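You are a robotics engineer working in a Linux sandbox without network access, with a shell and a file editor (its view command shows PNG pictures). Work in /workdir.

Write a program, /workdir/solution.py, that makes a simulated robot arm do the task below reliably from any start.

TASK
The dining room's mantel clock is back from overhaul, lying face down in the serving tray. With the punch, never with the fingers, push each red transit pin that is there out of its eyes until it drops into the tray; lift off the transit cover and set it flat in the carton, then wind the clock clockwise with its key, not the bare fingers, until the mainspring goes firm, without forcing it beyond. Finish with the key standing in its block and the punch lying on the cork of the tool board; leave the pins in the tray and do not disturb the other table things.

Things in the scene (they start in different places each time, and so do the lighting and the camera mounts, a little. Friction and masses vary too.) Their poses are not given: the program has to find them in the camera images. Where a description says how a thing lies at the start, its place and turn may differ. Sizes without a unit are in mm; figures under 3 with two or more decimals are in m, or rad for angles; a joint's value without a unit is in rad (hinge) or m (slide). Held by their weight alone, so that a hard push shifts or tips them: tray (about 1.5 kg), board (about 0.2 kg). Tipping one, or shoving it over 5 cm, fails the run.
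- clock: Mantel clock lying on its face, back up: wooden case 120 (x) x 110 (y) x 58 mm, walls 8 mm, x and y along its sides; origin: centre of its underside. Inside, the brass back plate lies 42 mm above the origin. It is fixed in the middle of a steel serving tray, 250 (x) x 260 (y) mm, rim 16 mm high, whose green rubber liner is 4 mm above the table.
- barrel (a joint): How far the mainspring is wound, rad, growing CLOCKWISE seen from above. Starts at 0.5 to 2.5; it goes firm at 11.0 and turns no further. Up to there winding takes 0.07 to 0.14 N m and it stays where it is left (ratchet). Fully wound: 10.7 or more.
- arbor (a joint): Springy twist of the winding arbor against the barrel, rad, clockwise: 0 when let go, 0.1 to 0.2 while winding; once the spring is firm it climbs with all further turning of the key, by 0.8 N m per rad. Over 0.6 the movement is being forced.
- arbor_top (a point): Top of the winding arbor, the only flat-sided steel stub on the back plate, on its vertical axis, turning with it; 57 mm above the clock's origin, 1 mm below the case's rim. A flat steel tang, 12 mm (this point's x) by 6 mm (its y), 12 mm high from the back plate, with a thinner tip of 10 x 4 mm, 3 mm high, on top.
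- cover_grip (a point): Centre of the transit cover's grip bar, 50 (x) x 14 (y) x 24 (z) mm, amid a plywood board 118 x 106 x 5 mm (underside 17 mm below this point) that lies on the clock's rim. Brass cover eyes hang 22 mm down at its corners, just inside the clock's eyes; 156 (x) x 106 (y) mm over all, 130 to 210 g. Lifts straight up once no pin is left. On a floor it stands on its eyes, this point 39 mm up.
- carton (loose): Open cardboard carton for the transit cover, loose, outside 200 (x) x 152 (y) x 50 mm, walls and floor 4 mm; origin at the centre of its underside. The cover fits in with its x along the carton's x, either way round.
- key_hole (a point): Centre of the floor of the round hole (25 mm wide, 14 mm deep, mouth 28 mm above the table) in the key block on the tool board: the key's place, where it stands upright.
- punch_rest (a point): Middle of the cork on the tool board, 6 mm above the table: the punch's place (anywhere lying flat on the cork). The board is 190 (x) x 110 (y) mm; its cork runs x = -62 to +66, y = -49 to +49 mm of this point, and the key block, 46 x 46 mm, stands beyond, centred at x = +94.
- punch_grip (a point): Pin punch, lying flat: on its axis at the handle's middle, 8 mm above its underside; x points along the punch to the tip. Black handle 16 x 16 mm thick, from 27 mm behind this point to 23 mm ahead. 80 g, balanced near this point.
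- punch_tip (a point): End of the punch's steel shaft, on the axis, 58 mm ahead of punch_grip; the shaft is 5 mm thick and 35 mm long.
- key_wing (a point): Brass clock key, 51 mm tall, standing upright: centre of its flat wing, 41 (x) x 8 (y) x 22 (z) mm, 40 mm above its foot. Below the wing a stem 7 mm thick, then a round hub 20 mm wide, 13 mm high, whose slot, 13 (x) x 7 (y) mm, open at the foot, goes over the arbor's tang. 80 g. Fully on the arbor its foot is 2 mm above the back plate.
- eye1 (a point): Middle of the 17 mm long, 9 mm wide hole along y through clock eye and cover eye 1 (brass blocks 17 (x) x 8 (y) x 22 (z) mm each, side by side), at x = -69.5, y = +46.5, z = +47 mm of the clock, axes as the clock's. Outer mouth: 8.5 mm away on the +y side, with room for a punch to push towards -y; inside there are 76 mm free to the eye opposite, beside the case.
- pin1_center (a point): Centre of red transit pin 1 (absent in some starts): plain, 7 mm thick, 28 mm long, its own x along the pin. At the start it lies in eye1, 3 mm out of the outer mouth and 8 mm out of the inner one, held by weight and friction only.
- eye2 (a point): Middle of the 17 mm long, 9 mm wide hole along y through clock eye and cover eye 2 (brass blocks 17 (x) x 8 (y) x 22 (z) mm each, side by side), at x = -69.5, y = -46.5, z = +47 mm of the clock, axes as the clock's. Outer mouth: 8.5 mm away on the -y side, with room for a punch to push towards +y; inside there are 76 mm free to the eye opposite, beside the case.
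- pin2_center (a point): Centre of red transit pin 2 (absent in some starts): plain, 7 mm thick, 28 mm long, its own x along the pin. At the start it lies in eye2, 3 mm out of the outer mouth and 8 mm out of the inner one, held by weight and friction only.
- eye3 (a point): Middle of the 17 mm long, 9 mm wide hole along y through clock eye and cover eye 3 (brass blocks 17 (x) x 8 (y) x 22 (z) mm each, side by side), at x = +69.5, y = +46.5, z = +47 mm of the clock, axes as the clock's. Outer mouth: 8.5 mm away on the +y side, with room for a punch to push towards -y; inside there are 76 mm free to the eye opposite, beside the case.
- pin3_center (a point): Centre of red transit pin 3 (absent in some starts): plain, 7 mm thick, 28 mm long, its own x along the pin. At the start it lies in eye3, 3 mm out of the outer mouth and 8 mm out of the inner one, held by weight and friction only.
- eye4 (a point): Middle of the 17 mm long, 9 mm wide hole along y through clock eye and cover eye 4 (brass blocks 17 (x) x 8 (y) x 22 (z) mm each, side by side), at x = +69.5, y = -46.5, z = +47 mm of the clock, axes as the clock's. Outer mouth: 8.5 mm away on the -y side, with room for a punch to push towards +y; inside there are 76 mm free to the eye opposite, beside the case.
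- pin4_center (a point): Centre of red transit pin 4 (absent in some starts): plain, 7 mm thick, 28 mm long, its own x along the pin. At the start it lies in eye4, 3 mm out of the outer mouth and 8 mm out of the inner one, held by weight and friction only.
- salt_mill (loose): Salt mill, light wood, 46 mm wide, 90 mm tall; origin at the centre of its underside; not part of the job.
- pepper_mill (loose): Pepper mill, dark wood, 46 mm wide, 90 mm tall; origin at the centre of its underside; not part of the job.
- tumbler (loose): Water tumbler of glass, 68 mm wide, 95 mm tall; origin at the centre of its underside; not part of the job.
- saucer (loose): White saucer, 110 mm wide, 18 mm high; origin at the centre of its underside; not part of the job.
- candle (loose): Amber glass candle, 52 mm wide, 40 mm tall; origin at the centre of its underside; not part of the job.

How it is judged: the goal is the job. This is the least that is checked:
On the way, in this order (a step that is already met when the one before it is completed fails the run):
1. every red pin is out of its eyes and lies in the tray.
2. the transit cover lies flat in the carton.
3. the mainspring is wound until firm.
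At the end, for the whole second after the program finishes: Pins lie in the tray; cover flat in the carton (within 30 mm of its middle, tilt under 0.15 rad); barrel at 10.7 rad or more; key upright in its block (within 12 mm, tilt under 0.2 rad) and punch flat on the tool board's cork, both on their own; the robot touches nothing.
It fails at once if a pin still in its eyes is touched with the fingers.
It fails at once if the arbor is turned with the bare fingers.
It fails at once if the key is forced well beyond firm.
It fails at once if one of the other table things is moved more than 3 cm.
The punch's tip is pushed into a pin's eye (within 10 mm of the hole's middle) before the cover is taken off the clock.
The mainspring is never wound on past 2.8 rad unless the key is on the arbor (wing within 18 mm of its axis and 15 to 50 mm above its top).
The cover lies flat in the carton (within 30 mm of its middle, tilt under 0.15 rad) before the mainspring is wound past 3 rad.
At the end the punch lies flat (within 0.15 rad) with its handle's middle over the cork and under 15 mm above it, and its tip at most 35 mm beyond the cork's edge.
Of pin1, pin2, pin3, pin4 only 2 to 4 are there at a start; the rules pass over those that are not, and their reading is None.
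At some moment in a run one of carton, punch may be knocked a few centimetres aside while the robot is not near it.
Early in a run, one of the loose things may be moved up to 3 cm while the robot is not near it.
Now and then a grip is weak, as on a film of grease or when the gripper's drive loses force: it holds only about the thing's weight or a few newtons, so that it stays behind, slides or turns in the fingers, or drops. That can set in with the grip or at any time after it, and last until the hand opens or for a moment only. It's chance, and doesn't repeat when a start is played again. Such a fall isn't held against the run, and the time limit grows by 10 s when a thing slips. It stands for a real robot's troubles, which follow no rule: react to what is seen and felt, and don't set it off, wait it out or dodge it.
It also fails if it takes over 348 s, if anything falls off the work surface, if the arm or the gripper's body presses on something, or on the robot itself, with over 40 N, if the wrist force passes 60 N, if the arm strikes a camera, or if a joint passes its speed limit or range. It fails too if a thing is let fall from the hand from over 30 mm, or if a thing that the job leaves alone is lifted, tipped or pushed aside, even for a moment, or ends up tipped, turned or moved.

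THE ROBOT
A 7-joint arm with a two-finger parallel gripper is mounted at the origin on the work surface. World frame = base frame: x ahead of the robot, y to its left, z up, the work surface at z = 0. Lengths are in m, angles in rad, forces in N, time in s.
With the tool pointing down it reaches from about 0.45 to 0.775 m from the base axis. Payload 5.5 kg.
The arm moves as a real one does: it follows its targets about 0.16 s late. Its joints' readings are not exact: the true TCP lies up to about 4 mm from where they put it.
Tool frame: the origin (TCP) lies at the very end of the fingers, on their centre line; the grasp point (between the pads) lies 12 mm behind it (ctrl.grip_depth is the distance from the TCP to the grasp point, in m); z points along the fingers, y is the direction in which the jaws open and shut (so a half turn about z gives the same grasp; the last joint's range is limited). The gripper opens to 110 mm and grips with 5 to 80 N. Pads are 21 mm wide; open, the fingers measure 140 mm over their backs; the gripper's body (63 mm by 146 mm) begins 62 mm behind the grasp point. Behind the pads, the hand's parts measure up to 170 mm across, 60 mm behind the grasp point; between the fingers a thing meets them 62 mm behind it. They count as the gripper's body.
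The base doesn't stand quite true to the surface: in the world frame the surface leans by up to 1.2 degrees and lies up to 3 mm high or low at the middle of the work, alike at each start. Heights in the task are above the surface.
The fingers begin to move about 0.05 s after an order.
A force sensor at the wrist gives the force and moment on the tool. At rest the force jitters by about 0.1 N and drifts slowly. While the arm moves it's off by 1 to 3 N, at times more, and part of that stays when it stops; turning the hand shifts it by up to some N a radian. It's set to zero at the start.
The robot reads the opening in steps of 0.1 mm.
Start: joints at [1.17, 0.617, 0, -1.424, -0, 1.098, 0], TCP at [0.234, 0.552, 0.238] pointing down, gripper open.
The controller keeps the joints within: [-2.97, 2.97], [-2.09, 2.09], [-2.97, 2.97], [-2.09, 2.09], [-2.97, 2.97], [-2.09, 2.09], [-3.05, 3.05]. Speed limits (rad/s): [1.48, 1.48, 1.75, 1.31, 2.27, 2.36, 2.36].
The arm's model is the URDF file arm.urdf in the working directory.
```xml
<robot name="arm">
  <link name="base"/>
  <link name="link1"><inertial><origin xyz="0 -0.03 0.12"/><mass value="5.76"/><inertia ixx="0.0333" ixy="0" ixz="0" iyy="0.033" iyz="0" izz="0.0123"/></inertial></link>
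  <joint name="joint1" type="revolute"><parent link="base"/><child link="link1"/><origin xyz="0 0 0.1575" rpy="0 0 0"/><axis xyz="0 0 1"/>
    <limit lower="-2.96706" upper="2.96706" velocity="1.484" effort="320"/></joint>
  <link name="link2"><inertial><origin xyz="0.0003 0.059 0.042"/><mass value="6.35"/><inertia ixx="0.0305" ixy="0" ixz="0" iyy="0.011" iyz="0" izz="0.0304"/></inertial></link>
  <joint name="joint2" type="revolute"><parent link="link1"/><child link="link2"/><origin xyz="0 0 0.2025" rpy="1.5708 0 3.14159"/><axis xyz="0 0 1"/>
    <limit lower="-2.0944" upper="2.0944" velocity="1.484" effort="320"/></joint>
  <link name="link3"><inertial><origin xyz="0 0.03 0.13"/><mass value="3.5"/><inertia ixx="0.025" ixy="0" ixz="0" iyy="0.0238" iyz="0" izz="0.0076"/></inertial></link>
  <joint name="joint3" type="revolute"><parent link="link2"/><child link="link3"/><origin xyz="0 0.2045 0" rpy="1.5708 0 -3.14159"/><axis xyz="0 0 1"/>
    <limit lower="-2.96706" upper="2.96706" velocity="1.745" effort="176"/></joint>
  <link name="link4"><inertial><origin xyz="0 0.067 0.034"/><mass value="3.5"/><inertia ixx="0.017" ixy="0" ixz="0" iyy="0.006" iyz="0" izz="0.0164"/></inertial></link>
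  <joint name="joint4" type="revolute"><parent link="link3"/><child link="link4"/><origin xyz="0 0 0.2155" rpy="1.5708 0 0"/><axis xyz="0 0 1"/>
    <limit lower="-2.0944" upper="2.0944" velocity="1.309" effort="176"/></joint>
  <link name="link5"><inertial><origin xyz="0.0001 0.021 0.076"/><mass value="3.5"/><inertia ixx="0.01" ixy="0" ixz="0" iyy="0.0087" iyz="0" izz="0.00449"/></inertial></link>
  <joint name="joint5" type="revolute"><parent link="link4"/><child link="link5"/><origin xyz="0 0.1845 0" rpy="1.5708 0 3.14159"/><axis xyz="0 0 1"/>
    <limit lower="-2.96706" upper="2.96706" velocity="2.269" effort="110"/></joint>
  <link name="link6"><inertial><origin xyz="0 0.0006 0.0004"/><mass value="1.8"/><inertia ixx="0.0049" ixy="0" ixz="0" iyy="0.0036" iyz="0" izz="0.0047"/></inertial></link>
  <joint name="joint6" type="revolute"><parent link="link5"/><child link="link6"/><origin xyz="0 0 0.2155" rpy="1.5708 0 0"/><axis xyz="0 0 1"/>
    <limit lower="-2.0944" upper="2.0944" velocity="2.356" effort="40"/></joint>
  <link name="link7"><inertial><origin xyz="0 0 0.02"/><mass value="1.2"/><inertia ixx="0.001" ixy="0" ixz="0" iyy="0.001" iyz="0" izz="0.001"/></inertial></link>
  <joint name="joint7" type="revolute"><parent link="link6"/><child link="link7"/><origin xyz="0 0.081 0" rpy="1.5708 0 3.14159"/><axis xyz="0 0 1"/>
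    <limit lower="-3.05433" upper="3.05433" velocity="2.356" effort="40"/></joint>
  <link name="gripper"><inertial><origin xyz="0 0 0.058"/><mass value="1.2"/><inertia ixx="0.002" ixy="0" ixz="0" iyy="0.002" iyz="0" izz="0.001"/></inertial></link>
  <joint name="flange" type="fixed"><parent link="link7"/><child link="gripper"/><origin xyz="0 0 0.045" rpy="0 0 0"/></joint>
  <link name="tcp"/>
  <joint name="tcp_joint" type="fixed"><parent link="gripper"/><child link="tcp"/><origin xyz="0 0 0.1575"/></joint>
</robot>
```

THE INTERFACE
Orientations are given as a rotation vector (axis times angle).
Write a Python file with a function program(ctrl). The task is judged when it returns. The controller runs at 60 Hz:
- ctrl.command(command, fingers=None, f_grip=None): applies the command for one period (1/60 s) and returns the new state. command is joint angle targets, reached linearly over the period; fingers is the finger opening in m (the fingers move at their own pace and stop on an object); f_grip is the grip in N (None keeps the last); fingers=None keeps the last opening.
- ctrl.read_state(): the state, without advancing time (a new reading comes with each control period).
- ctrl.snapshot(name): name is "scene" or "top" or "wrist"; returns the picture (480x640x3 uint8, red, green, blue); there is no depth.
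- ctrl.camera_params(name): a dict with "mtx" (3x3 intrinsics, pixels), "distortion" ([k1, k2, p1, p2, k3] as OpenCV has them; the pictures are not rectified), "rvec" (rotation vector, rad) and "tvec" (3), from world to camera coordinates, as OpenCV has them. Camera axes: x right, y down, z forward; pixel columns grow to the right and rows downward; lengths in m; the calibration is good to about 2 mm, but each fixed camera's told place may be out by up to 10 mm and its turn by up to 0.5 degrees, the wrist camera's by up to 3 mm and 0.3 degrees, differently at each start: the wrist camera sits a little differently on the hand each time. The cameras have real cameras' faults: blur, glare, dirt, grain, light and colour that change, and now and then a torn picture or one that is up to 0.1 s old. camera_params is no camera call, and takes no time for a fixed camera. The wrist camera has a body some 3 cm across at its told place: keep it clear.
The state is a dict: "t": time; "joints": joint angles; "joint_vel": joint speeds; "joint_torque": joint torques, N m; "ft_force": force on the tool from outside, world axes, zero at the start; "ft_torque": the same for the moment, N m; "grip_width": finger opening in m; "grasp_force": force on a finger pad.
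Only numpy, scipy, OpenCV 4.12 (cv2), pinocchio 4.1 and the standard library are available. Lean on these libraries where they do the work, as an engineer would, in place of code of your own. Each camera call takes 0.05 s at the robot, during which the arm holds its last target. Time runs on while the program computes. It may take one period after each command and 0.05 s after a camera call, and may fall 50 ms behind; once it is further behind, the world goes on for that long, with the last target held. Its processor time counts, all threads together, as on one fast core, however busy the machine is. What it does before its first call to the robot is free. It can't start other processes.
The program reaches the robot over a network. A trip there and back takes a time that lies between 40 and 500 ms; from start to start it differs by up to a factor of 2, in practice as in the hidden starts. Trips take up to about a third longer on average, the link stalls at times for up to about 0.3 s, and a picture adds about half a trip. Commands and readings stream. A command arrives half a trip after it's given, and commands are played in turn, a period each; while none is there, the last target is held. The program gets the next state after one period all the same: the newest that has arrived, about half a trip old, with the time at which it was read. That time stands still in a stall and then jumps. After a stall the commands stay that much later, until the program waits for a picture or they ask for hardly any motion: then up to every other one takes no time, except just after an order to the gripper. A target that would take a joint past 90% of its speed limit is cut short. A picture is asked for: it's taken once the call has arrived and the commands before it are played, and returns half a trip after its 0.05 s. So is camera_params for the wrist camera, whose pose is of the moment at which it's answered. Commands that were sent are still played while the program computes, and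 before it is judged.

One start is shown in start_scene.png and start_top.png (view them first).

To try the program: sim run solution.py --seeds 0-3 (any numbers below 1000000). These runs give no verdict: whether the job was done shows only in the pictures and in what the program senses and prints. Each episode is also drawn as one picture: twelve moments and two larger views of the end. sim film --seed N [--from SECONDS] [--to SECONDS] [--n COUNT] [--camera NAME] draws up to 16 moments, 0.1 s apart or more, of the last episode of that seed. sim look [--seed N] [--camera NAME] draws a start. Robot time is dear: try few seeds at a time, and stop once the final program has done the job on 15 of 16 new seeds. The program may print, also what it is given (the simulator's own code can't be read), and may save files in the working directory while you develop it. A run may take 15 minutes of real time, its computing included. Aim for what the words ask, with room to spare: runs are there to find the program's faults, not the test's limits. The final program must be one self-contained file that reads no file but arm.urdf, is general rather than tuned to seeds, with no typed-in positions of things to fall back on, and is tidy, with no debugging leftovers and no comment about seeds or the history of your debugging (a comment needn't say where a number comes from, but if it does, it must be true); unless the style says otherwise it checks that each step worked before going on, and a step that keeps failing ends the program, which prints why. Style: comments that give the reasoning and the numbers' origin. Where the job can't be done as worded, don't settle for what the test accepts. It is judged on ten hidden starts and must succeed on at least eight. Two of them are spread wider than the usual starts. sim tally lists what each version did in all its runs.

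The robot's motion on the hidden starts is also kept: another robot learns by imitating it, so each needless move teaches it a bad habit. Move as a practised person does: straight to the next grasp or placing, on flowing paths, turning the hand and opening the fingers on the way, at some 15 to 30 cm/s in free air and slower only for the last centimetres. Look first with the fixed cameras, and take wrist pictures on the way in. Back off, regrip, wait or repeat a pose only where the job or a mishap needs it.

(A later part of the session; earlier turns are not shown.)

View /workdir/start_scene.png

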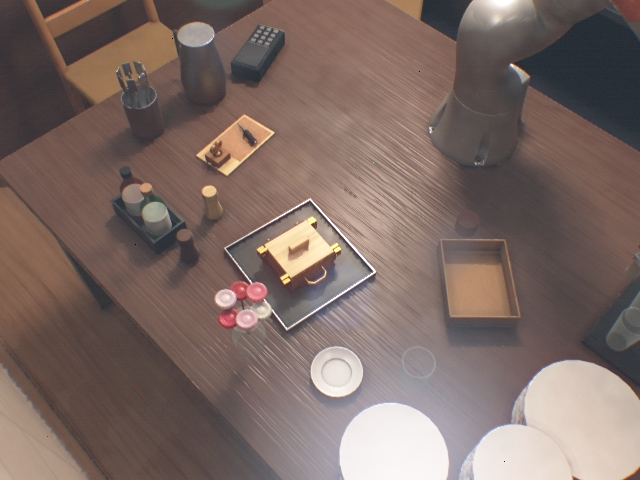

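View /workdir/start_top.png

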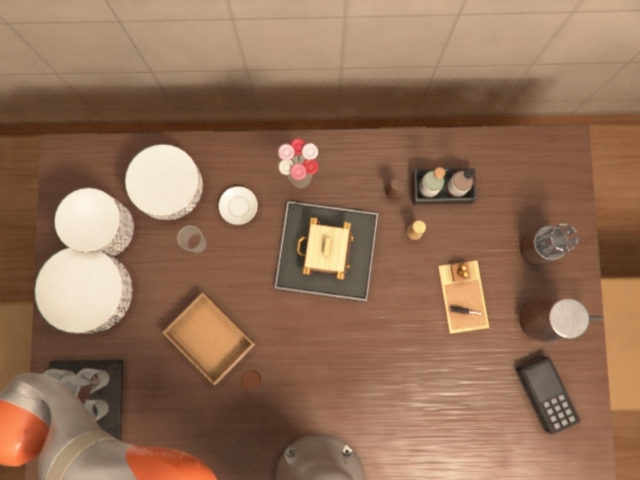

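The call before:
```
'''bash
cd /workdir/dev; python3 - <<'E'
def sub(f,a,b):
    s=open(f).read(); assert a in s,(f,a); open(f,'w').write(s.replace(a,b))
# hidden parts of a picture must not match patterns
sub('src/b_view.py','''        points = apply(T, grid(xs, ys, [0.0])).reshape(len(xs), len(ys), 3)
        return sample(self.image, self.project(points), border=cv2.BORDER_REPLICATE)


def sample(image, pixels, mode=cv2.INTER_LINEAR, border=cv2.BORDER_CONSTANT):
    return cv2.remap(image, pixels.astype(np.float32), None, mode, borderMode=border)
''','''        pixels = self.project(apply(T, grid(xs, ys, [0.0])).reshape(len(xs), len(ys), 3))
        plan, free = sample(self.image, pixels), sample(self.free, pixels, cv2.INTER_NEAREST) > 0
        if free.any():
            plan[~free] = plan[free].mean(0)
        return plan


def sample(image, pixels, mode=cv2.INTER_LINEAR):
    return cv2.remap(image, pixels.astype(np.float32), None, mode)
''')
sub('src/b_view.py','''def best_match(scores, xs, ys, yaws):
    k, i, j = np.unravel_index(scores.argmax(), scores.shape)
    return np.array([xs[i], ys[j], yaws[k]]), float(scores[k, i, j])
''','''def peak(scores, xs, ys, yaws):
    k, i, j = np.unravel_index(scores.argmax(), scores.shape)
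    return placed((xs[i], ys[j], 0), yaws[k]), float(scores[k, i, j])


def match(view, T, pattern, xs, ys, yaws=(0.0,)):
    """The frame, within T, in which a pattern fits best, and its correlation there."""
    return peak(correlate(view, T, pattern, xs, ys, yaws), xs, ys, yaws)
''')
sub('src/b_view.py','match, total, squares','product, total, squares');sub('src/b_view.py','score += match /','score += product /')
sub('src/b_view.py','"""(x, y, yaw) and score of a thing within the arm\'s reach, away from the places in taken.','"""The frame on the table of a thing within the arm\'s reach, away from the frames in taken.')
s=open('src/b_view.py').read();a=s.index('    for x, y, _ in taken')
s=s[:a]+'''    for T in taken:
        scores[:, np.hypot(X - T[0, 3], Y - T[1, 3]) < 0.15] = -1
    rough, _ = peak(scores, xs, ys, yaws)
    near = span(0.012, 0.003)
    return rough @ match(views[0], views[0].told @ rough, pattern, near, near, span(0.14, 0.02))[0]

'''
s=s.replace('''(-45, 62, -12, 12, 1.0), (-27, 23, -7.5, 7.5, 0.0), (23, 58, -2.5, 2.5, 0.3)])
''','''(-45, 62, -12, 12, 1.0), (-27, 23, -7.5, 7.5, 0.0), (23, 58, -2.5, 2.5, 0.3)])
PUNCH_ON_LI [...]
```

```text
seed 3: ran (14.98 s, 0.74 s of it while the program computed)
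  peaks (forces smoothed over 0.04 s; joint_speed as a share of its limit): {'wrist_N': 3.68, 'joint_speed': 0.4}
  printed:
    Stopped: cannot make out the clock or the punch
seed 3 drawn, picture: /workdir/pics/film_21_3.png
1 run
==  3
   1.1 find_punch (0.036, 0.046) -> (T[12. -4.  8.] yaw -0.698, 0.772)
   1.1 find_punch (0.036, 0.046) -> (T[36.  6.  8.] yaw 2.443, 0.762)
   1.1 find_punch (0.060, 0.050) -> (T[12. -4.  8.] yaw -0.698, 0.772)
   1.1 survey  -> None
   6.8 see board 0.035 0.100 -> True
   6.8 find_wing  -> (0.576, 0.732)
   6.8 find_punch (0.080, 0.080) ((8, ((1.000, 0.000, -1.000), (1.000, 0.000, -0.500)), ((-45, 62, -12, 12, 1.000), (-27, 23, -7.500, 7.500, 0.000), (23, 58, -2.500, 2.500, 0.300)))) -> (T[-4. 10.  8.] yaw 0.000, 0.714)
   6.8 measure_punch  -> (T[ 0.6  0.5 -0. ] yaw 0.006, 0.802)
   6.8 see_punch 0.080 -> T[ 381.4 -390.2   12.1] yaw -0.575
   8.7 lower 65 -> 0.000
   9.0 grasp 0.016 40 -> True
   9.0 take_punch  -> None
         low share 0.37 of 35
  12.3 measure_held (1, 0.200, 0, 0, 0, 0.020) -> (T[12.2 -0.  -0. ] yaw -0.002, 0.371)
         low share 0.37 of 35
  12.9 measure_held (1, 0.200, 0, 0, 0, 0.020) -> (T[12.1 -0.  -0. ] yaw -0.002, 0.371)
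         low share 0.37 of 35
  13.6 measure_held (1, 0.200, 0, 0, 0, 0.020) -> (T[12. -0. -0.] yaw -0.002, 0.371)
  13.6 push_pins RAISED NotSeen('cannot make out the clock or the punch')
  13.6 unpin RAISED NotSeen('cannot make out the clock or the punch')
  13.6 run RAISED NotSeen('cannot make out the clock or the punch')
```

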